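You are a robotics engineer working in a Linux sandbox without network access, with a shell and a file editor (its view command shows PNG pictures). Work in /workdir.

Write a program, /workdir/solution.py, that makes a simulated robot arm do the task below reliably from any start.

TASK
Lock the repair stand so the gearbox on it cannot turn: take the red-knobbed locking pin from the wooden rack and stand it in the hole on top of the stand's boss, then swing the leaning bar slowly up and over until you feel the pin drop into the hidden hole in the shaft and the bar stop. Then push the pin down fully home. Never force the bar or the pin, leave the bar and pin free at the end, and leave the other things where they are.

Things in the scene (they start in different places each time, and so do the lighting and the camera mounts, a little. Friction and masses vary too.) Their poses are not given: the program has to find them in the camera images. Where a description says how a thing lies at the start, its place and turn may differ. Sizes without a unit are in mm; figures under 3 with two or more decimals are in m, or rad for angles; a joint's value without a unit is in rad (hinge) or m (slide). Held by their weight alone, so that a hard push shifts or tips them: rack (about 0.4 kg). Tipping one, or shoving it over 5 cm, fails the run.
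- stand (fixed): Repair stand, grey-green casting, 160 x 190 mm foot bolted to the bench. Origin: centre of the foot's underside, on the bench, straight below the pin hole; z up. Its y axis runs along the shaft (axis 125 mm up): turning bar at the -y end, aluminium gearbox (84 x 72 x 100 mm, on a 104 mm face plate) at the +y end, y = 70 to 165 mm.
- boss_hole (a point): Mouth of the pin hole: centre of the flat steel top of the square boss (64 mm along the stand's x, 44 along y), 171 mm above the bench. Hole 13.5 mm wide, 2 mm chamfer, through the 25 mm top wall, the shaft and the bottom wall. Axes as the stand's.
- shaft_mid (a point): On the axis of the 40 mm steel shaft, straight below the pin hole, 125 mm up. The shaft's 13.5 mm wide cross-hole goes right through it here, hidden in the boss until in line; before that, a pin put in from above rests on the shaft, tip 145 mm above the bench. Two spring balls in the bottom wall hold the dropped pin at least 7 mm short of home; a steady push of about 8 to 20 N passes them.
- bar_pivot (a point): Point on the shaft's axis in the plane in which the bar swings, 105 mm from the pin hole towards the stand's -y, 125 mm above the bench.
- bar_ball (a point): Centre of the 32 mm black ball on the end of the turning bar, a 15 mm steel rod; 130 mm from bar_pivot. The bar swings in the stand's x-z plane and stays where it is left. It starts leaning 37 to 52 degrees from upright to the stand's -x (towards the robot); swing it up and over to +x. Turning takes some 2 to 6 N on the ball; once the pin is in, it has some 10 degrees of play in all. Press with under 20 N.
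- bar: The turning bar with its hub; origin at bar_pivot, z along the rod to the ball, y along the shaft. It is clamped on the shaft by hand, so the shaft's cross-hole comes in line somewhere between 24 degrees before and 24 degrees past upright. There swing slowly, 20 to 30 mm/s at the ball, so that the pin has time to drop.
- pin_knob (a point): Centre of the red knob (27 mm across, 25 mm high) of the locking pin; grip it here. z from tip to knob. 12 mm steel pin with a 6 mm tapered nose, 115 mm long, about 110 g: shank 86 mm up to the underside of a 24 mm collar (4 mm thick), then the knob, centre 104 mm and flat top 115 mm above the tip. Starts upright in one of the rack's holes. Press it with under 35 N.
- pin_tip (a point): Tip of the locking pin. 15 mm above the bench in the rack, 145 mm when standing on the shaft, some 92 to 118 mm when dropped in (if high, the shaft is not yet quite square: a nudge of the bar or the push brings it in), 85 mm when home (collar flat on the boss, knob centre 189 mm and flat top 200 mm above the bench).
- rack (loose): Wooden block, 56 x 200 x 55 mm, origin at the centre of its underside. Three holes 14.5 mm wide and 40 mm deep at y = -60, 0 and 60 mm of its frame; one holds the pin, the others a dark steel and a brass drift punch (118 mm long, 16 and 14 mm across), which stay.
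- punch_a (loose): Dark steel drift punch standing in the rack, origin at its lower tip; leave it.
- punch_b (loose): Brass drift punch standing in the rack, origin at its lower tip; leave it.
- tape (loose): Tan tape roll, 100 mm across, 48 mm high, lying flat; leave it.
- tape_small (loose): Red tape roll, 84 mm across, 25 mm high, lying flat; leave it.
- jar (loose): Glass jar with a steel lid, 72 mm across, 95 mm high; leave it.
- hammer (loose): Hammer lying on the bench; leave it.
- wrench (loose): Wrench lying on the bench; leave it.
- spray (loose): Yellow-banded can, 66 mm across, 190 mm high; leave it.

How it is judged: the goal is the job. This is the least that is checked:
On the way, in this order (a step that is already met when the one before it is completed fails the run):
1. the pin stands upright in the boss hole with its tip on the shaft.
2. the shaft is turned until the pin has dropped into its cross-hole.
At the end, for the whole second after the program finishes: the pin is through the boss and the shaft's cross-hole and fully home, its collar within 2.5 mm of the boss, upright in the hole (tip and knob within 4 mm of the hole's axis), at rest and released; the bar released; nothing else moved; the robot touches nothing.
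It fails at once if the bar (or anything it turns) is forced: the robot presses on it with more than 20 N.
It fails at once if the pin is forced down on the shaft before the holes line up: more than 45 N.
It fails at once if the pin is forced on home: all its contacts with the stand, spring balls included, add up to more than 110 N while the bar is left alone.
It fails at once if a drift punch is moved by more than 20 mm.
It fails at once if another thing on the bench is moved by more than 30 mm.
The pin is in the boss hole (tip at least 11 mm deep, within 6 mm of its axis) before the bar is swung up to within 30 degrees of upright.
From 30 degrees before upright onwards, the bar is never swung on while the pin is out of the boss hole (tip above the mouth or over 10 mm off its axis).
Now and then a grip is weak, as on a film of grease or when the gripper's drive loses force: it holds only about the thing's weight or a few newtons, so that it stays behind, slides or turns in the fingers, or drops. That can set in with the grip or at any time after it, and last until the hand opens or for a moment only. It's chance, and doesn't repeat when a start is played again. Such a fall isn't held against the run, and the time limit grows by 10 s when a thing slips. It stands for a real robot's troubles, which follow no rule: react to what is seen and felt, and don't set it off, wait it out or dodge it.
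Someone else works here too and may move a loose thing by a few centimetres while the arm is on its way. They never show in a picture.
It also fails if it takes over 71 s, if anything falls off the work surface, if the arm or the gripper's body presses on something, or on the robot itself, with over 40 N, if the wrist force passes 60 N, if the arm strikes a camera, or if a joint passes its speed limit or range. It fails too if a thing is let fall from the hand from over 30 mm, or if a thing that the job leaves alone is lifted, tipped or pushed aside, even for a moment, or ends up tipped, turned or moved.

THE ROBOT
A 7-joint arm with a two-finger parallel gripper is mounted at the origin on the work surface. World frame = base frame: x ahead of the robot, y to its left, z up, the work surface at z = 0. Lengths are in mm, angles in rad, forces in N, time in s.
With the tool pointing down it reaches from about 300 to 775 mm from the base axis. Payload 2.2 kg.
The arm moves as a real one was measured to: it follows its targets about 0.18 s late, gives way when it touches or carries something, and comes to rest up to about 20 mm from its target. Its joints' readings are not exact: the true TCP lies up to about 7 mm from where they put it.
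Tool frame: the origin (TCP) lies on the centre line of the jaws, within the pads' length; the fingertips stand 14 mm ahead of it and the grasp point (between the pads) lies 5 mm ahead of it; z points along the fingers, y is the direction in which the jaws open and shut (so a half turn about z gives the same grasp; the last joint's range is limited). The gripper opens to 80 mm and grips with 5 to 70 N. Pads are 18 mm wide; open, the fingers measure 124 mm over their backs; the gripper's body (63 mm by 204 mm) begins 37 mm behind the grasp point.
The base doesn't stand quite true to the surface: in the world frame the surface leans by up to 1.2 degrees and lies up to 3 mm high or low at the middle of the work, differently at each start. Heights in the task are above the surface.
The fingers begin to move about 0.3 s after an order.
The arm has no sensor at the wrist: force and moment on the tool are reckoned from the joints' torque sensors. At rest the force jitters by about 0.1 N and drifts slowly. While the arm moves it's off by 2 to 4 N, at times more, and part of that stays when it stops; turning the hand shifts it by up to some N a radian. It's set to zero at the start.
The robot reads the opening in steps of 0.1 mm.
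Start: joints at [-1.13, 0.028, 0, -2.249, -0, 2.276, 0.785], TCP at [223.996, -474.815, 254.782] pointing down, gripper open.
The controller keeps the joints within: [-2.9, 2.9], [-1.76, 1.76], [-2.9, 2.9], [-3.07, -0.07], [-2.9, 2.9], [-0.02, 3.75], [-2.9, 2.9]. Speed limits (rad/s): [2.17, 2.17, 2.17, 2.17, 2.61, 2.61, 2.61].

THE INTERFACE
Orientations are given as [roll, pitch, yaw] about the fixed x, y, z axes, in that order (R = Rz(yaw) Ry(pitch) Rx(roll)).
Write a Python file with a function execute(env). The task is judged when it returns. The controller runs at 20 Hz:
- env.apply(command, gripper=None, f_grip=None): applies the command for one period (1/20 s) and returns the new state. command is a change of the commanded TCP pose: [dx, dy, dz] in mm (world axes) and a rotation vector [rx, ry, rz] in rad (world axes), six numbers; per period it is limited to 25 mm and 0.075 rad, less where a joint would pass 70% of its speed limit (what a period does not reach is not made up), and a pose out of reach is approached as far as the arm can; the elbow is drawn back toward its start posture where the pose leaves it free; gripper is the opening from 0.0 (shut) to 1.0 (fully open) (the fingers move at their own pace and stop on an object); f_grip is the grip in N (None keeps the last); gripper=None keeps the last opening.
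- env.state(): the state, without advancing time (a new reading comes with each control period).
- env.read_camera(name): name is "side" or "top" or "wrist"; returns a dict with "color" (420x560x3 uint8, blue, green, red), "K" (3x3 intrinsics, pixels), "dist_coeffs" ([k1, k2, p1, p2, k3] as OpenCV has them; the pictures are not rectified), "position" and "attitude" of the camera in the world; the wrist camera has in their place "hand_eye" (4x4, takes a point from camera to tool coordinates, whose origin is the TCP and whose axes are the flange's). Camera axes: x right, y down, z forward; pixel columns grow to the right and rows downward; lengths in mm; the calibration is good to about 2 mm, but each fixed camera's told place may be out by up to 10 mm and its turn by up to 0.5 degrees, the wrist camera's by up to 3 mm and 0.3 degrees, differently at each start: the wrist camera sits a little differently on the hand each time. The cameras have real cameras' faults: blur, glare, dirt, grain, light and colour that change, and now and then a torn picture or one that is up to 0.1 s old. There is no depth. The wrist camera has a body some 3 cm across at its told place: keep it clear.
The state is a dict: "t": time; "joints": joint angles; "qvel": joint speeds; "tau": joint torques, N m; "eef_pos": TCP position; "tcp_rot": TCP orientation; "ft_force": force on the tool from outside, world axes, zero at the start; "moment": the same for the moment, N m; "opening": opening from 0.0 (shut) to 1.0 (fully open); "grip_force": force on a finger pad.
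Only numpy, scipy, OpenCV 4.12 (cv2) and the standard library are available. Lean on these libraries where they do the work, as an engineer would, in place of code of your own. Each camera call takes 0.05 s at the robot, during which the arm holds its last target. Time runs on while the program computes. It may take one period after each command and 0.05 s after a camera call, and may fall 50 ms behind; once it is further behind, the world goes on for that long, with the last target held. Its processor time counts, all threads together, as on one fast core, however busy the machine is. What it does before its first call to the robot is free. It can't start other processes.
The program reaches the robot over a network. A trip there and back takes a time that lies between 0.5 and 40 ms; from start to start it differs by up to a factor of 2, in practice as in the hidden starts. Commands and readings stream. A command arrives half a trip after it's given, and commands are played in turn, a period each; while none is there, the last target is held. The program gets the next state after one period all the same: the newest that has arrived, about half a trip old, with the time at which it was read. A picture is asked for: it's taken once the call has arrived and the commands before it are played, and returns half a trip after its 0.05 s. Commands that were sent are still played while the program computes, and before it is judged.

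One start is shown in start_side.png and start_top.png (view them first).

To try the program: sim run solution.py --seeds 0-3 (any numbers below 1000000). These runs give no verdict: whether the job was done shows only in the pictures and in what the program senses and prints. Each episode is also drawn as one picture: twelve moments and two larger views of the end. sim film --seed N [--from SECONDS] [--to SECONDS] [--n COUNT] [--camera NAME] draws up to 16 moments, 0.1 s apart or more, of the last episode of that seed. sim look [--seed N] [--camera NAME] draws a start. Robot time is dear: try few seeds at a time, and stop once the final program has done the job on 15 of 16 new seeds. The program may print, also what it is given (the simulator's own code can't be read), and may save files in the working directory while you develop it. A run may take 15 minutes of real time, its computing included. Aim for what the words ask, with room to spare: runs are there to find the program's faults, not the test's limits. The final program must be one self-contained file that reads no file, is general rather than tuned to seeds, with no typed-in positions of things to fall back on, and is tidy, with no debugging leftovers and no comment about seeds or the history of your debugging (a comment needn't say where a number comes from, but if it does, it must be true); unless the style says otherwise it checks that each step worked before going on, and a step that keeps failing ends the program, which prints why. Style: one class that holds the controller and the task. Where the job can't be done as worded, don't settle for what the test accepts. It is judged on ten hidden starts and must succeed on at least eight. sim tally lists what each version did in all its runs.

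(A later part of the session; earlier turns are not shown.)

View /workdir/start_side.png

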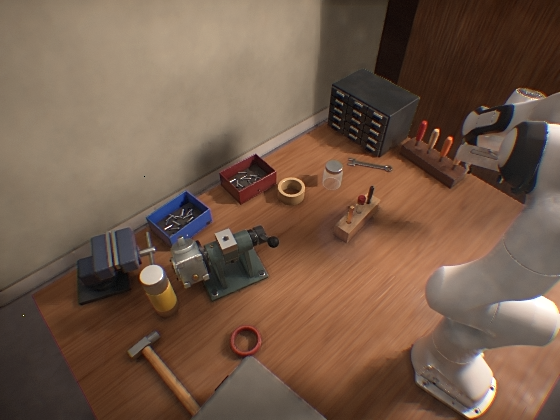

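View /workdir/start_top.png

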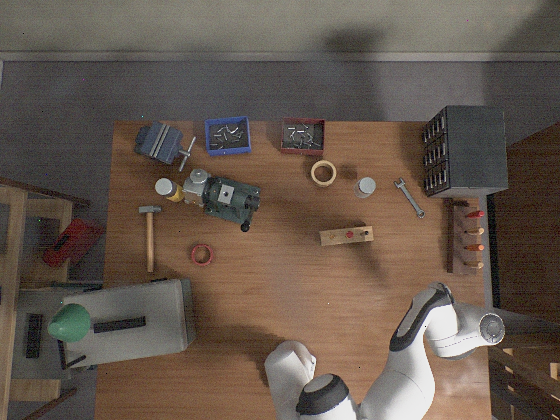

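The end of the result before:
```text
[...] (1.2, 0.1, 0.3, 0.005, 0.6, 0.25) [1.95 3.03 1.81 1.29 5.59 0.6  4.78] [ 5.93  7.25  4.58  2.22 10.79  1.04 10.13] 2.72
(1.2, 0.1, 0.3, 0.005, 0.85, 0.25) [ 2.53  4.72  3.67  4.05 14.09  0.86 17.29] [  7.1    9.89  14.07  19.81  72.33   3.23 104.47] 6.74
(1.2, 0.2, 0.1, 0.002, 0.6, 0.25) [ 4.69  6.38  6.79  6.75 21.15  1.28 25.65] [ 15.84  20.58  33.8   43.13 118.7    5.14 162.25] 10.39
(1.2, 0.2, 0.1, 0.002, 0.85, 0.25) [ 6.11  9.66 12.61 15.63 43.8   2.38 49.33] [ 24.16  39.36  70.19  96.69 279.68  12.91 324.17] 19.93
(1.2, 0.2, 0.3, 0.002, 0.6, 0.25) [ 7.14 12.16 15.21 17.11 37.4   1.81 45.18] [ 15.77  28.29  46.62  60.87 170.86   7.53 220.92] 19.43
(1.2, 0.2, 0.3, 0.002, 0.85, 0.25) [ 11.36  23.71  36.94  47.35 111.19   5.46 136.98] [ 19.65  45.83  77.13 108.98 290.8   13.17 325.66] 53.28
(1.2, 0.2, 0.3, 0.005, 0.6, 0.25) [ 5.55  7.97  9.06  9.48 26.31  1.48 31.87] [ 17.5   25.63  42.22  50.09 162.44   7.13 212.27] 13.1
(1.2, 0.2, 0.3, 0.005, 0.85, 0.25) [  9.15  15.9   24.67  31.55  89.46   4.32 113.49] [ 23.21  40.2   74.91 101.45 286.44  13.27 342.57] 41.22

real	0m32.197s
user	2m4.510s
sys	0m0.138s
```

```bash
cd /workdir/dev; export OMP_NUM_THREADS=1; python3 tune.py "[(kp,ki,al,dl,fs,ld) for kp in (.25,.55) for ki in (.04,.08) for al,dl in ((.05,.001),(.08,.002),(.15,.004)) for fs in (.6,.8) for ld in (.25,.32)]" | awk '{print $NF, $0}' | sort -n | head -12
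```

```text
0.97 (0.55, 0.04, 0.15, 0.004, 0.8, 0.25) [1.06 1.32 0.84 1.23 1.1  0.18 1.04] [2.67 2.36 1.22 1.91 1.95 0.26 1.37] 0.97
0.99 (0.55, 0.08, 0.15, 0.004, 0.8, 0.32) [1.13 1.07 1.3  1.12 1.26 0.14 0.92] [2.18 1.73 2.15 1.87 2.21 0.25 1.24] 0.99
1.0 (0.55, 0.04, 0.08, 0.002, 0.8, 0.25) [1.14 1.42 0.93 1.28 1.09 0.19 0.93] [2.74 2.4  1.35 1.93 2.15 0.26 1.46] 1.0
1.0 (0.55, 0.08, 0.15, 0.004, 0.8, 0.25) [1.29 1.27 0.88 1.13 1.31 0.19 0.9 ] [1.92 1.75 1.12 1.51 1.75 0.25 1.46] 1.0
1.02 (0.55, 0.08, 0.08, 0.002, 0.8, 0.32) [1.13 1.04 1.19 1.45 1.38 0.17 0.78] [2.23 1.87 2.29 2.03 2.08 0.26 1.19] 1.02
1.03 (0.55, 0.04, 0.15, 0.004, 0.6, 0.25) [1.34 1.43 0.85 1.32 1.04 0.23 1.  ] [3.42 2.96 1.47 2.53 1.56 0.3  1.53] 1.03
1.04 (0.25, 0.08, 0.15, 0.004, 0.8, 0.32) [1.32 1.29 1.33 1.12 1.39 0.18 0.66] [2.49 2.28 2.21 1.65 3.3  0.26 1.24] 1.04
1.05 (0.25, 0.08, 0.08, 0.002, 0.8, 0.32) [1.32 1.27 1.32 1.26 1.39 0.18 0.62] [2.5  2.39 2.14 2.48 2.85 0.31 1.42] 1.05
1.05 (0.55, 0.04, 0.08, 0.002, 0.6, 0.25) [1.38 1.48 0.9  1.39 1.   0.22 0.94] [3.48 2.96 1.6  2.68 1.71 0.29 1.6 ] 1.05
1.07 (0.55, 0.08, 0.15, 0.004, 0.6, 0.25) [1.15 1.35 1.06 1.5  1.17 0.19 1.06] [2.72 2.49 1.51 2.14 2.12 0.31 1.36] 1.07
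1.08 (0.55, 0.08, 0.08, 0.002, 0.6, 0.25) [1.2  1.36 1.05 1.51 1.19 0.18 1.06] [2.74 2.5  1.51 2.15 2.08 0.31 1.48] 1.08
1.08 (0.55, 0.08, 0.08, 0.002, 0.8, 0.25) [1.43 1.35 0.92 1.32 1.36 0.19 0.97] [1.96 1.69 1.34 1.82 2.18 0.25 1.61] 1.08
```

```bash
cd /workdir/dev; cat > z.py <<'E'
import pickle,glob,cv2,numpy as np
P=[pickle.load(open(f,'rb'))[1] for f in sorted(glob.glob('d1/*.pkl'))]
def c(k,i,x,y,g=1):
    im=P[k][i][1]['color'][y-60:y+60,x-60:x+60]; im=(255*(im/255.)**g).astype(np.uint8)
    return cv2.resize(im,None,fx=4,fy=4,interpolation=cv2.INTER_CUBIC)
r=[[c(0,2,236,250),c(0,4,256,186),c(0,5,205,300),c(0,0,375,355)],[c(1,2,210,225,.6),c(1,4,232,170,.6),c(1,5,180,280,.6),c(1,0,365,355,.5)],[c(0,0,75,355),c(1,0,70,355,.5),c(0,5,400,238),c(1,5,245,120,.6)]]
cv2.imwrite('w.png',np.vstack([np.hstack(x) for x in r]))
D=[pickle.load(open(f,'rb')) for f in sorted(glob.glob('d0/*.pkl'))]
ims=[d['wrist'][0]['color'][290:,:480] for d in D]
cv2.imwrite('w2.png',np.vstack([np.hstack(ims[i:i+3]) for i in range(0,18,3)]))
E
python3 z.py
```

View /workdir/dev/w.png

View /workdir/dev/w2.png

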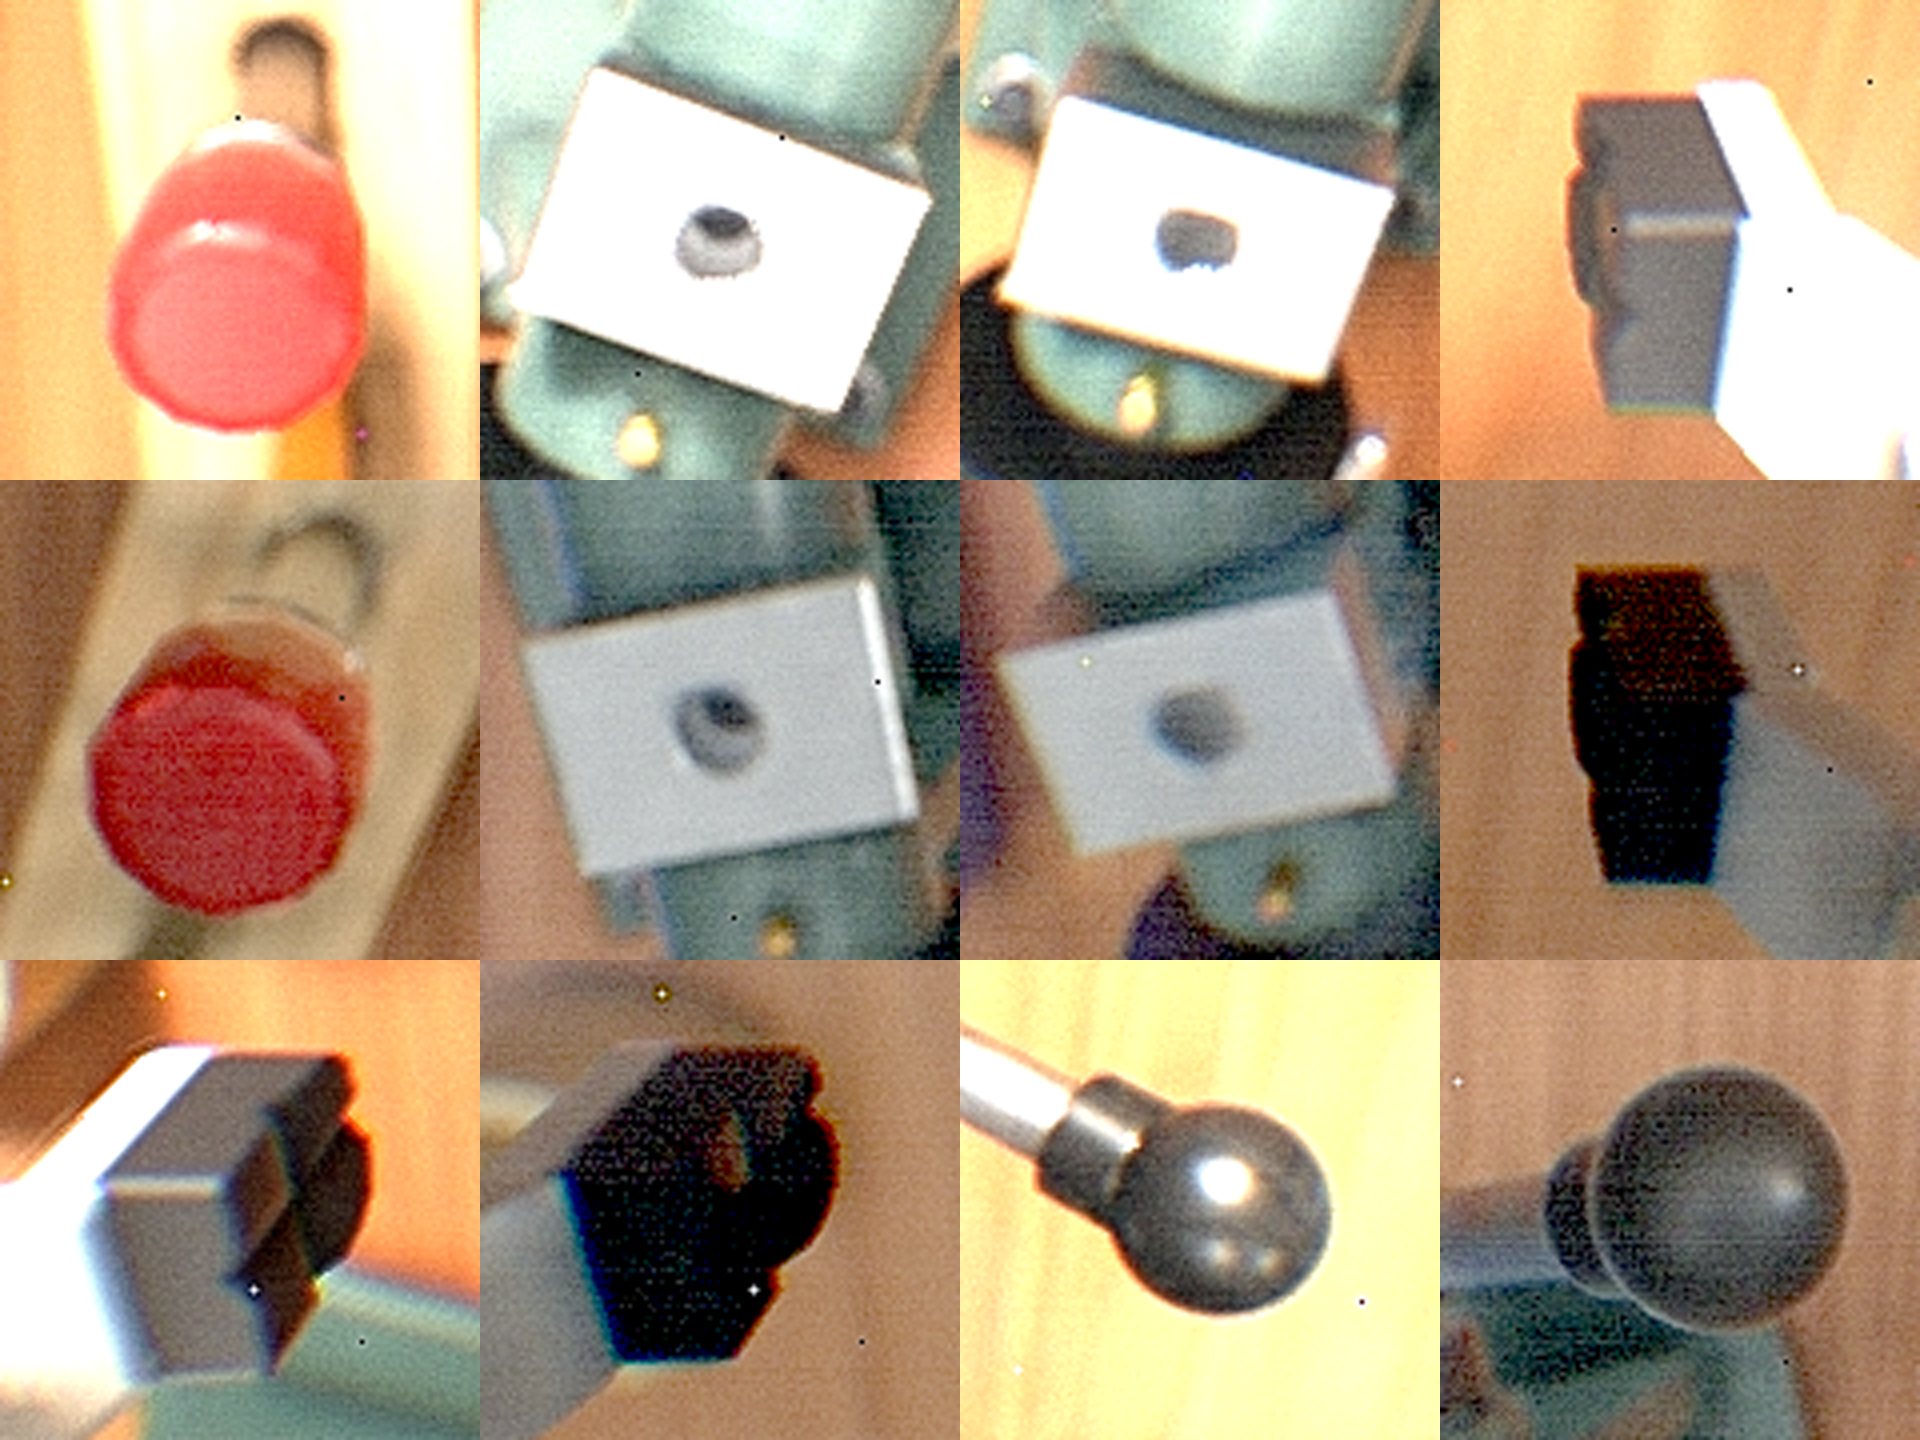

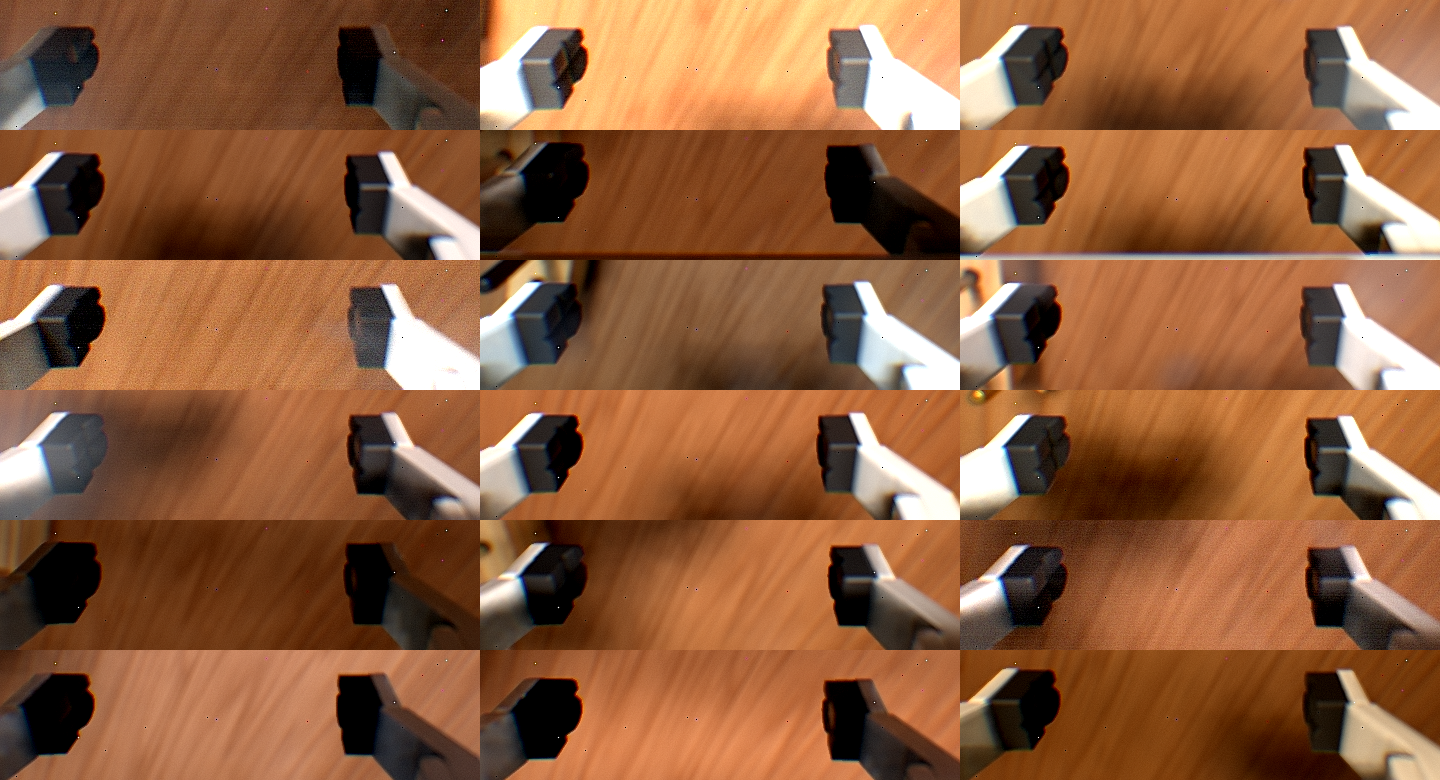

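```bash
cd /workdir/dev; cat > a_vision.py <<'E'
"""Lock the repair stand: stand the pin in the boss, swing the bar until the pin drops, push it home.

The fixed cameras give rough places; the wrist camera measures each part just before it is touched.
Lengths are in mm, angles in rad, forces in N.
"""
from types import SimpleNamespace

import cv2
import numpy as np
from scipy.optimize import least_squares
from scipy.spatial.transform import Rotation as Rot

cv2.setNumThreads(1)

DT = 0.05
UP = np.array([0.0, 0.0, 1.0])

# The parts.
BOSS_Z, BOSS_HALF, HOLE_R = 171.0, (32.0, 22.0), 7.5
PIVOT = np.array([0.0, -105.0, -46.0])  # from the hole's mouth, in the stand's axes
BAR, BALL_R = 130.0, 16.0
PIN, KNOB_TOP, KNOB_R, SHANK_R = 104.0, 11.0, 13.5, 6.0  # tip and flat top from the knob's centre
KNOB_RINGS = ((11.0, 11.5), (8.0, 13.5), (0.0, 13.5), (-13.0, 10.5))  # height over the centre, radius
TIP_IN_RACK, TIP_ON_SHAFT, TIP_DROPPED, TIP_HOME = 15.0, 145.0, 118.0, 85.0

# The hand, in the tool frame.
GRASP = np.array([0.0, 0.0, 5.0])
FINGERTIP, PAD_HALF, FULL_OPENING = 14.0, 9.0, 80.0


# ---------------------------------------------------------------- geometry

def unit(v):
    return v / np.linalg.norm(v, axis=-1, keepdims=True)


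def heading(angle):
    return np.stack([np.cos(angle), np.sin(angle), np.zeros_like(angle)], -1)


def pointing_down(yaw):
    return Rot.from_euler("xyz", [np.pi, 0.0, yaw])


def ball_at(hole, yaw, angle):
    """Centre of the ball with the bar at `angle` from upright."""
    return hole + Rot.from_euler("z", yaw).apply(PIVOT + BAR * np.array([np.sin(angle), 0.0, np.cos(angle)]))


def project(view, points):
    q = (points - view.p) @ view.R @ view.K.T
    return q[..., :2] / q[..., 2:]


def plan(view, image, centre, half, step):
    """`image` as seen from straight above on the level plane through `centre`, with each cell's place."""
    nx, ny = (2 * int(h / step) + 1 for h in half)
    corner = centre - step * np.array([nx // 2, ny // 2, 0])
    H = view.K @ view.R.T @ np.column_stack([[step, 0, 0], [0, step, 0], corner - view.p])
    flat = cv2.warpPerspective(image, H, (nx, ny), flags=cv2.INTER_LINEAR | cv2.WARP_INVERSE_MAP,
                               borderMode=cv2.BORDER_REPLICATE)
    return flat, corner + step * np.dstack([*np.meshgrid(np.arange(nx), np.arange(ny)), np.zeros((ny, nx))])


# ---------------------------------------------------------------- pictures

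def blur(image, sigma):
    return cv2.GaussianBlur(image, (0, 0), sigma)


def sample(image, pixels):
    return cv2.remap(image, pixels.astype(np.float32), None, cv2.INTER_LINEAR, borderMode=cv2.BORDER_REPLICATE)


def peak(score):
    return np.unravel_index(np.argmax(score), score.shape)


def redness(view):
    """High on red, about zero on wood, brass and grey, whatever the exposure."""
    b, g, r = cv2.split(view.image)
    return (r - g - np.abs(g - b)) / (r + g + b + 40)


def red_spots(view, centre, half, step):
    """Plan of how far each place stands out as a knob-sized red spot."""
    flat, places = plan(view, redness(view), centre, half, step)
    flat = blur(flat, 4.5 / step)
    r = round(2 * KNOB_R / step)
    ring = cv2.circle(np.zeros((2 * r + 1, 2 * r + 1), np.uint8), (r, r), r, 1)
    return flat - cv2.dilate(flat, ring), places


def boss_match(view, centre, half, step, yaws):
    """Correlation with the boss's bright top and dark hole, for each yaw and place."""
    flat, places = plan(view, view.image[..., 0].copy(), centre, half, step)
    n = int(42 / step)
    cells = step * np.dstack(np.meshgrid(np.arange(-n, n + 1), np.arange(-n, n + 1)))
    scores = []
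    for yaw in yaws:
        local = np.abs(cells @ Rot.from_euler("z", yaw).as_matrix()[:2, :2])
        radius = np.linalg.norm(cells, axis=-1)
        template = blur((local < BOSS_HALF).all(-1) - 1.5 * (radius < HOLE_R), 1.0).astype(np.float32)
        scores.append(np.pad(cv2.matchTemplate(flat, template, cv2.TM_CCOEFF_NORMED), n))
    return np.array(scores), places


def fit_outline(image, outline, guess, spread, reaches):
    """Fit the parameters of `outline` (pixels, outward normals) to where `image` falls off outward.

    Returns the parameters and the share of the outline that lies on an edge.
    """
    x = guess = np.asarray(guess, float)
    for reach in reaches:
        pixels, normals = outline(x)
        along = np.arange(-reach - 1, reach + 1.1, 0.25)
        profiles = sample(image, pixels[:, None] + along[:, None] * normals[:, None])
        fall = profiles[:, :-8] - profiles[:, 8:]
        edges = pixels + along[4 + fall.argmax(1), None] * normals
        weight = np.clip(fall.max(1) / max(np.median(fall.max(1)), 1e-6), 0, 1)

        def misfit(y):
            return np.r_[weight * ((outline(y)[0] - edges) * normals).sum(1), (y - guess) / spread]

        x = least_squares(misfit, x, loss="cauchy", f_scale=max(1.0, reach / 4), x_scale=spread, max_nfev=6).x
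    off = np.abs(((outline(x)[0] - edges) * normals).sum(1))
    return x, np.mean((off < 1.5) & (weight > 0.3))


def with_normals(view, points, outward):
    """Pixels and image normals of edge points, each given with its tangent and an outward direction."""
    pixels = project(view, points)
    tangent = unit(project(view, points + outward[0]) - pixels)
    normals = tangent[:, ::-1] * [1, -1]
    side = ((project(view, points + outward[1]) - pixels) * normals).sum(1, keepdims=True)
    return pixels, normals * np.sign(side)


def fit_knob(view, guess, spread, axis=UP, reaches=(10, 4, 2)):
    """Centre of the knob from its red silhouette; `axis` runs from the pin's tip to the knob."""
    a = unit(np.cross(axis, [0.6, 0.8, 0.1]))
    turn = np.linspace(0, 2 * np.pi, 48, endpoint=False)
    circle = np.outer(np.cos(turn), a) + np.outer(np.sin(turn), np.cross(axis, a))
    shape = np.vstack([h * axis + r * circle for h, r in KNOB_RINGS])
    normals = heading(turn)[:, :2]
    rim = shape[(project(view, guess + shape) @ normals.T).argmax(0)]
    return fit_outline(redness(view), lambda x: (project(view, x + rim), normals), guess, spread, reaches)


def fit_boss(view, hole, yaw):
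    """Mouth of the hole and the stand's yaw, from the edges of the boss's top and of the hole."""
    parts = []
    for k in range(4):
        out, tangent = heading(k * np.pi / 2), heading((k + 1) * np.pi / 2)
        for s in np.linspace(-0.85, 0.85, 14):
            parts.append((out * BOSS_HALF[k % 2] + s * tangent * BOSS_HALF[1 - k % 2], tangent, out))
    for turn in np.linspace(0, 2 * np.pi, 16, endpoint=False):
        parts.append((HOLE_R * heading(turn), heading(turn + np.pi / 2), -heading(turn)))
    parts = np.array(parts).swapaxes(0, 1)

    def outline(x):
        points, *directions = parts @ Rot.from_euler("z", x[3]).as_matrix().T
        return with_normals(view, x[:3] + points, directions)

    x, share = fit_outline(view.image[..., 0].copy(), outline, [*hole, yaw], np.array([20, 20, 8, 0.3]), (7, 3, 2))
    return x[:3], x[3], share


def fit_ball(view, guess):
    """Centre of the black ball from its round outline, and the share of that outline that was seen."""
    turn = np.linspace(0, 2 * np.pi, 48, endpoint=False)
    ray = unit(guess - view.p)
    a = unit(np.cross(ray, view.R[:, 0]))
    circle = BALL_R * (np.outer(np.cos(turn), a) + np.outer(np.sin(turn), np.cross(ray, a)))
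    directions = (np.cross(ray, circle) / BALL_R, circle / BALL_R)
    return fit_outline(-view.image[..., 2], lambda x: with_normals(view, x + circle, directions),
                       guess, np.array([10.0, 10.0, 3.0]), (10, 4, 2))


def find_ball(view, hole, yaw, angles):
    """The likeliest place of the ball along its arc: where a dark disc has the clearest rim."""
    centres = np.array([ball_at(hole, yaw, a) for a in angles])
    centres = (centres[:, None] + np.arange(-9, 10, 3)[:, None] * heading(yaw + np.pi / 2)).reshape(-1, 3)
    turn = np.linspace(0, 2 * np.pi, 32, endpoint=False)
    rays = unit(centres - view.p)
    a = unit(np.cross(rays, view.R[:, 0]))
    circles = np.cos(turn)[:, None] * a[:, None] + np.sin(turn)[:, None] * np.cross(rays, a)[:, None]
    shade = np.log(view.image[..., 2] + 15)
    inner, outer = (sample(shade, project(view, centres[:, None] + (BALL_R + d) * circles)) for d in (-3, 3))
    return centres[np.argmax(np.clip(outer - inner, -0.4, 0.4).mean(1))]


def pad_shift(view):
    """Pixels by which the open pads appear off their place; `view` is in the tool frame."""
    parts = []
    for side in (-1, 1):
        for s in np.linspace(0.1, 0.9, 10):
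            parts.append(([PAD_HALF, side * (40 + 9 * s), FINGERTIP], [0, 1, 0], [1, 0, 0]))
            parts.append(([PAD_HALF * (1 - 2 * s), side * 40, FINGERTIP], [1, 0, 0], [0, -side, 0]))
    points, *directions = np.array(parts, float).swapaxes(0, 1)
    pixels, normals = with_normals(view, points, directions)
    shifts = np.dstack(np.meshgrid(*[np.arange(-16, 16.1, 0.5)] * 2)).reshape(-1, 1, 2)
    shade = np.log(view.image[..., 2] + 15)
    rise = sample(shade, pixels + shifts + 2 * normals) - sample(shade, pixels + shifts - 2 * normals)
    score = np.tanh(rise).mean(1)
    return shifts[score.argmax(), 0], score.max()
E
cat > util.py <<'E'
import pickle,glob,cv2,numpy as np,time
from types import SimpleNamespace
from scipy.spatial.transform import Rotation as Rot
np.set_printoptions(precision=2,suppress=True,linewidth=200)
def mk(shot,s=None,tool=False):
    K=np.array(shot['K']);im=cv2.GaussianBlur(cv2.undistort(cv2.medianBlur(shot['color'],3),K,np.array(shot['dist_coeffs'])).astype(np.float32),(0,0),0.8)
    if 'hand_eye' in shot:
        E=np.array(shot['hand_eye'])
        if tool: return SimpleNamespace(image=im,K=K,R=E[:3,:3],p=E[:3,3])
        R=Rot.from_euler('xyz',s['tcp_rot']).as_matrix()
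        return SimpleNamespace(image=im,K=K,R=R@E[:3,:3],p=s['eef_pos']+R@E[:3,3])
    return SimpleNamespace(image=im,K=K,R=Rot.from_euler('xyz',shot['attitude']).as_matrix(),p=np.array(shot['position']))
E
cat > t1.py <<'E'
from util import *
from a_vision import *
S=[]
for f in sorted(glob.glob('d0/*.pkl')):
    d=pickle.load(open(f,'rb'));r=[pad_shift(mk(w,tool=True)) for w in d['wrist']];print(r);S.append(r[0][0])
print(np.mean(S,0),np.std(S,0))
for f,k,b in zip(sorted(glob.glob('d1/*.pkl')),([476,-307,119.],[509,-388,119.]),([641,56,171.],[677,200,171.])):
    log,pics=pickle.load(open(f,'rb'))
    for tag,w,s in pics:
        v=mk(w,s);t=time.process_time()
        if tag in('boss','ball'):
            yaws=np.radians(np.arange(-32,33,4));m,pl=boss_match(v,np.array(b),(80,80),1.5,yaws);i=peak(m)
            h,y,sh=fit_boss(v,pl[i[1:]],yaws[i[0]]);print(tag,m.max(),pl[i[1:]],h,np.degrees(y),sh)
            g=find_ball(v,h,y,np.radians(np.arange(-60,35,1)));B,sh=fit_ball(v,g);l=Rot.from_euler('z',-y).apply(B-h)-PIVOT;print('  ball',g,B,sh,l,np.linalg.norm(l))
        else:
            m,pl=red_spots(v,np.array(k)+[0,0,5],(80,80),2.);g=pl[peak(m)]-[0,0,5];print(tag,m.max(),g,fit_knob(v,g,np.array([20,20,20])))
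        print('   t',time.process_time()-t)
E
python3 t1.py
```

```text
[(array([-5.5, 15.5]), np.float32(0.70073783)), (array([-5.5, 15.5]), np.float32(0.6914918))]
[(array([ 4., 16.]), np.float32(0.40501723)), (array([ 4., 16.]), np.float32(0.4053011))]
[(array([ 2., 16.]), np.float32(0.67262995)), (array([ 2., 16.]), np.float32(0.67177504))]
[(array([ 2. , 12.5]), np.float32(0.6089789)), (array([ 2. , 12.5]), np.float32(0.60932004))]
[(array([3. , 2.5]), np.float32(0.8358491)), (array([3. , 2.5]), np.float32(0.8365795))]
[(array([1.5, 4.5]), np.float32(0.7944891)), (array([1.5, 4.5]), np.float32(0.7893374))]
[(array([-2.5, 15.5]), np.float32(0.54268533)), (array([-3., 15.]), np.float32(0.5368959))]
[(array([-1.5, 12. ]), np.float32(0.5657622)), (array([-1.5, 12. ]), np.float32(0.5610205))]
[(array([-2.5, 14.5]), np.float32(0.486511)), (array([-2.5, 14.5]), np.float32(0.49082702))]
[(array([ 6. , 12.5]), np.float32(0.5005959)), (array([ 6. , 12.5]), np.float32(0.49740762))]
[(array([-4.5, 13.5]), np.float32(0.8333821)), (array([-4.5, 13.5]), np.float32(0.83243024))]
[(array([ 4., 15.]), np.float32(0.715829)), (array([ 4., 15.]), np.float32(0.7282623))]
[(array([ 3.5, 11.5]), np.float32(0.6410835)), (array([ 3.5, 11.5]), np.float32(0.64797455))]
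[(array([ 7. , 13.5]), np.float32(0.59000987)), (array([ 7. , 13.5]), np.float32(0.5927943))]
[(array([ 3.5, 15.5]), np.float32(0.587195)), (array([ 3.5, 15.5]), np.float32(0.5874797))]
[(array([-5. , 13.5]), np.float32(0.6657369)), (array([-4.5, 13.5]), np.float32(0.6665962))]
[(array([-6., 16.]), np.float32(0.55977565)), (array([-6., 16.]), np.float32(0.56044847))]
[(array([-7. ,  9.5]), np.float32(0.5467086)), (array([-7. ,  9.5]), np.float32(0.54381233))]
[(array([ 5., 16.]), np.float32(0.19124553)), (array([ 5., 16.]), np.float32(0.1943282))]
[(array([-3.5, 13. ]), np.float32(0.7848078)), (array([-3.5, 13. ]), np.float32(0.8134389))]
[ 0.17 12.93] [4.32 3.61]
hover 0.17441648 [ 470. -311.  119.] (array([ 474.75, -308.71,  107.62]), np.float64(1.0))
   t 0.012057959999999923
near 0.21636683 [ 468. -313.  119.] (array([ 474.36, -309.08,  115.79]), np.float64(0.9583333333333334))
   t 0.008411060000000026
near2 0.20752327 [ 468. -313.  119.] (array([ 474.54, -308.85,  115.5 ]), np.float64(0.9375))
   t 0.007188219999999967
shut 0.2179237 [ 470. -311.  119.] (array([ 474.57, -308.9 ,  115.49]), np.float64(0.9375))
   t 0.007819840000000022
boss 0.7081555 [638.  53. 171.] [638.01  46.94 189.14] -16.354565411051947 0.6388888888888888
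  ball [521.93 -22.17 235.06] [503.6  -22.6  202.34] 0.8958333333333334 [-109.39    0.43   59.2 ] 124.38292124129033
   t 0.04275731000000005
ball 0.8135375 [636.5  54.5 171. ] [635.89  51.3  174.97] -16.69235960581421 0.7777777777777778
  ball [510.34 -20.67 212.54] [506.24 -16.76 205.02] 0.875 [-104.64    2.57   76.05] 129.38508804512134
   t 0.040583490000000166
hover 0.38579953 [ 519. -408.  119.] (array([ 520.8 , -399.9 ,  101.95]), np.float64(0.9166666666666666))
   t 0.007934209999999942
near 0.47045612 [ 521. -404.  119.] (array([ 520.6 , -399.29,  111.69]), np.float64(0.7083333333333334))
   t 0.00738521999999997
near2 0.47700956 [ 521. -404.  119.] (array([ 520.91, -399.56,  111.99]), np.float64(0.7083333333333334))
   t 0.00920633000000004
shut 0.53903073 [ 517. -400.  119.] (array([ 520.44, -399.54,  111.81]), np.float64(0.7083333333333334))
   t 0.008133479999999915
boss 0.923033 [692.  183.5 171. ] [692.02 182.77 172.97] 15.165345114819955 0.9583333333333334
  ball [682.55  80.73 251.94] [684.58  74.29 229.8 ] 0.3541666666666667 [-35.56   2.24 102.83] 108.82681673563638
   t 0.04054833999999996
ball 0.93761706 [690.5 183.5 171. ] [691.17 182.93 171.84] 15.420640419793168 0.9583333333333334
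  ball [635.24  58.58 222.45] [636.99  59.65 218.33] 0.9791666666666666 [-85.02   0.57  92.49] 125.62934249670421
   t 0.037912909999999966
```

```bash
cd /workdir/dev; cat > z.py <<'E'
from util import *
D=[pickle.load(open(f,'rb')) for f in sorted(glob.glob('d0/*.pkl'))]
cv2.imwrite('w.png',np.vstack([np.hstack([D[k]['wrist'][i]['color'] for k in (4,5,18)]) for i in (0,1)]))
for d in D:
    print([np.abs(d[n][0]['color'].astype(int)-d[n][1]['color']).mean().round(1) for n in ('top','side','wrist')],d['wrist'][0]['hand_eye'][:3,3],d['wrist'][0]['K'][:2,2])
E
python3 z.py
```

View /workdir/dev/w.png

```text
[np.float64(2.4), np.float64(2.9), np.float64(6.6)] [ 75.26  18.49 -78.07] [277.77 210.31]
[np.float64(1.1), np.float64(1.0), np.float64(3.4)] [ 75.26  18.49 -78.07] [277.77 210.31]
[np.float64(9.0), np.float64(2.9), np.float64(2.5)] [ 75.26  18.49 -78.07] [277.77 210.31]
[np.float64(5.0), np.float64(3.2), np.float64(2.5)] [ 75.26  18.49 -78.07] [277.77 210.31]
[np.float64(0.9), np.float64(3.6), np.float64(3.2)] [ 75.26  18.49 -78.07] [277.77 210.31]
[np.float64(4.4), np.float64(21.2), np.float64(4.9)] [ 75.26  18.49 -78.07] [277.77 210.31]
[np.float64(9.7), np.float64(7.0), np.float64(14.8)] [ 75.26  18.49 -78.07] [277.77 210.31]
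[np.float64(2.3), np.float64(4.5), np.float64(4.2)] [ 75.26  18.49 -78.07] [277.77 210.31]
[np.float64(5.4), np.float64(9.2), np.float64(3.1)] [ 75.26  18.49 -78.07] [277.77 210.31]
[np.float64(16.7), np.float64(7.1), np.float64(8.0)] [ 75.26  18.49 -78.08] [277.77 210.31]
[np.float64(2.6), np.float64(12.9), np.float64(2.3)] [ 75.26  18.49 -78.07] [277.77 210.31]
[np.float64(20.6), np.float64(31.4), np.float64(4.5)] [ 75.26  18.49 -78.07] [277.77 210.31]
[np.float64(4.0), np.float64(15.6), np.float64(19.1)] [ 75.26  18.49 -78.07] [277.77 210.31]
[np.float64(8.5), np.float64(6.1), np.float64(2.3)] [ 75.26  18.49 -78.07] [277.77 210.31]
[np.float64(13.2), np.float64(11.4), np.float64(7.9)] [ 75.26  18.49 -78.07] [277.77 210.31]
[np.float64(2.1), np.float64(3.5), np.float64(8.2)] [ 75.26  18.49 -78.07] [277.77 210.31]
[np.float64(9.7), np.float64(3.2), np.float64(29.0)] [ 75.26  18.49 -78.07] [277.77 210.31]
[np.float64(4.9), np.float64(9.5), np.float64(9.9)] [ 75.26  18.49 -78.07] [277.77 210.31]
[np.float64(2.1), np.float64(28.1), np.float64(5.5)] [ 75.26  18.49 -78.07] [277.77 210.31]
[np.float64(1.4), np.float64(1.0), np.float64(18.1)] [ 75.26  18.49 -78.08] [277.77 210.31]
```

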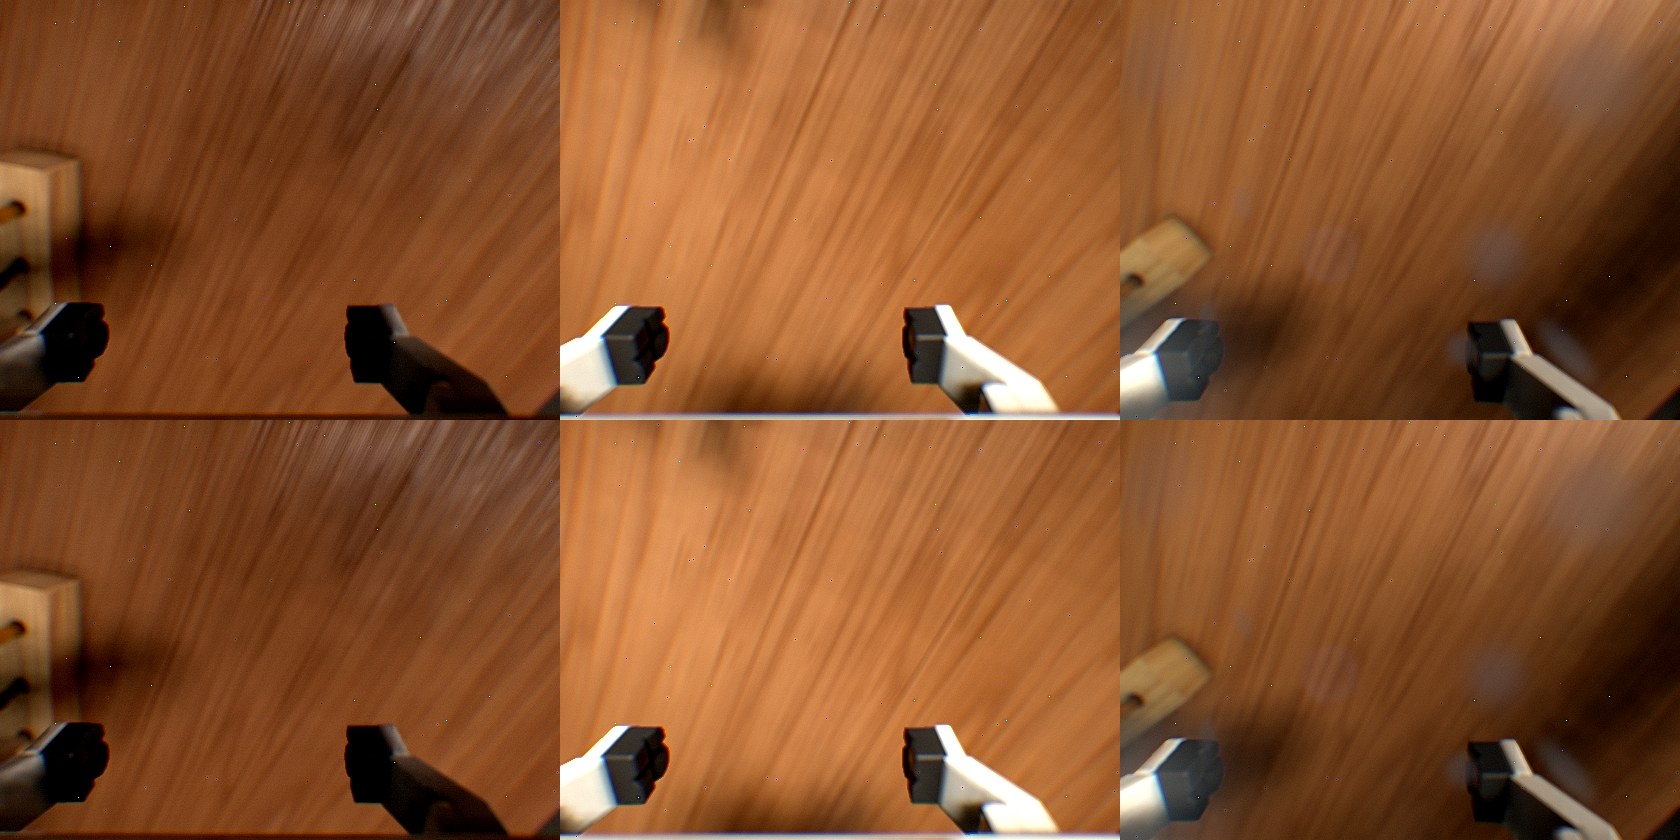

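```bash
cd /workdir/dev; python3 - <<'E'
s=open('a_vision.py').read()
s=s[:s.index('def pad_shift')]+'''def mount_error(view):
    """How far the wrist camera sits from its told place, judged by the open pads (`view` in the tool frame)."""
    parts = []
    for side in (-1, 1):
        for s in np.linspace(0.1, 0.9, 8):
            parts.append(([PAD_EDGE[0], side * (40 + 9 * s), PAD_EDGE[2]], [0, 1, 0], [1, 0, 0]))
            parts.append(([PAD_EDGE[0] - 10 * s, side * PAD_EDGE[1], PAD_EDGE[2]], [1, 0, 0], [0, -side, 0]))
    points, *directions = np.array(parts, float).swapaxes(0, 1)
    normals = with_normals(view, points, directions)[1]
    errors = np.stack(np.meshgrid(*[np.arange(-5, 5.1, 0.5)] * 3), -1).reshape(-1, 3)
    pixels = project(view, points - errors[:, None])
    shade = np.log(view.image[..., 2] + 15)
    score = np.tanh(sample(shade, pixels + 1.5 * normals) - sample(shade, pixels - 1.5 * normals)).mean(1)
    return errors[score.argmax()], score.max()
'''
s=s.replace("FULL_OPENING = 14.0, 9.0, 80.0\n","FULL_OPENING = 14.0, 9.0, 80.0\nPAD_EDGE = (7.0, 40.0, 12.0)\n")
open('a_vision.py','w').write(s)
E
cat > t1.py <<'E'
from util import *
from a_vision import *
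import a_vision as A
S=[]
for f in sorted(glob.glob('d0/*.pkl')):
    d=pickle.load(open(f,'rb'));r=[mount_error(mk(w,tool=True)) for w in d['wrist']];print(*r[0],*r[1]);S.append(r[0][0])
print(np.mean(S,0),np.std(S,0))
fo=A.fit_outline;last=[]
def spy(image,outline,*a):
    r=fo(image,outline,*a);last.append(outline(r[0])[0]);return r
A.fit_outline=spy
T=[]
def tile(v,px):
    c=np.clip(px.mean(0).astype(int),60,[500,360]);im=cv2.resize(v.image[c[1]-60:c[1]+60,c[0]-60:c[0]+60],None,fx=4,fy=4,interpolation=cv2.INTER_CUBIC).clip(0,255).astype(np.uint8)
    for p in (px-c+60.5)*4: cv2.circle(im,tuple(p.astype(int).tolist()),2,(0,255,0),-1)
    T.append(im)
for f,k,b in zip(sorted(glob.glob('d1/*.pkl')),([476,-307,119.],[509,-388,119.]),([641,56,171.],[677,200,171.])):
    log,pics=pickle.load(open(f,'rb'))
    for tag,w,s in pics:
        v=mk(w,s)
        if tag in('boss','ball'):
            yaws=np.radians(np.arange(-32,33,4));m,pl=boss_match(v,np.array(b),(80,80),1.5,yaws);i=peak(m)
            h,y,sh=fit_boss(v,pl[i[1:]],yaws[i[0]]);tile(v,last[-1])
        elif tag in('hover','near'):
            m,pl=red_spots(v,np.array(k)+[0,0,5],(80,80),2.);g=pl[peak(m)]-[0,0,5];fit_knob(v,g,np.array([20,20,20]));tile(v,last[-1])
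cv2.imwrite('w.png',np.vstack([np.hstack(T[:4]),np.hstack(T[4:])]))
E
python3 t1.py
```

View /workdir/dev/w.png

```text
[1.5 1.5 1. ] 0.6783606 [1.5 1.5 1. ] 0.6741934
[ 1.5 -1.5  2. ] 0.5142175 [ 1.5 -1.5  2. ] 0.5130036
[ 2.5 -1.   0.5] 0.58630466 [ 2.5 -1.   0.5] 0.58584344
[ 0.  -0.5  1.5] 0.7128799 [ 0.  -0.5  1.5] 0.71563166
[-2. -1. -1.] 0.7658202 [-2. -1. -1.] 0.76831555
[-0.5 -0.5 -1.5] 0.7071092 [-0.5 -0.5 -1.5] 0.7015911
[ 0.  -1.5  3. ] 0.6441423 [-0.5 -1.5  3.5] 0.6328691
[0.5 0.5 1. ] 0.5941251 [0.5 0.5 1. ] 0.58998275
[1.  0.5 1. ] 0.47227716 [1.5 0.5 1. ] 0.4757138
[ 0.5 -2.   1. ] 0.45448762 [ 0.5 -2.   1. ] 0.45253694
[ 2.   1.5 -0.5] 0.76526165 [ 2.   1.5 -0.5] 0.76494205
[ 2.5 -1.5 -0.5] 0.6255423 [ 2.5 -1.5 -0.5] 0.6337739
[-1.5 -0.5  3. ] 0.84740376 [-1.5 -0.5  3. ] 0.8627894
[ 0.5 -2.   1.5] 0.60736036 [ 0.5 -2.   1.5] 0.60989094
[ 1.5 -1.5  1. ] 0.5563084 [ 1.5 -1.5  1. ] 0.5481714
[-0.5  2.   3. ] 0.8924558 [-0.5  2.   3. ] 0.8933307
[1.5 0.  2.5] 0.8596624 [1.5 0.  2.5] 0.8555801
[-2.   0.   2.5] 0.68252516 [-2.   0.   2.5] 0.67719364
[ 2.  -1.   2.5] 0.359726 [ 2.  -1.   2.5] 0.36346424
[1.  1.  0.5] 0.7616453 [1.  1.  0.5] 0.78634477
[ 0.6  -0.38  1.2 ] [1.34 1.18 1.32]
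```

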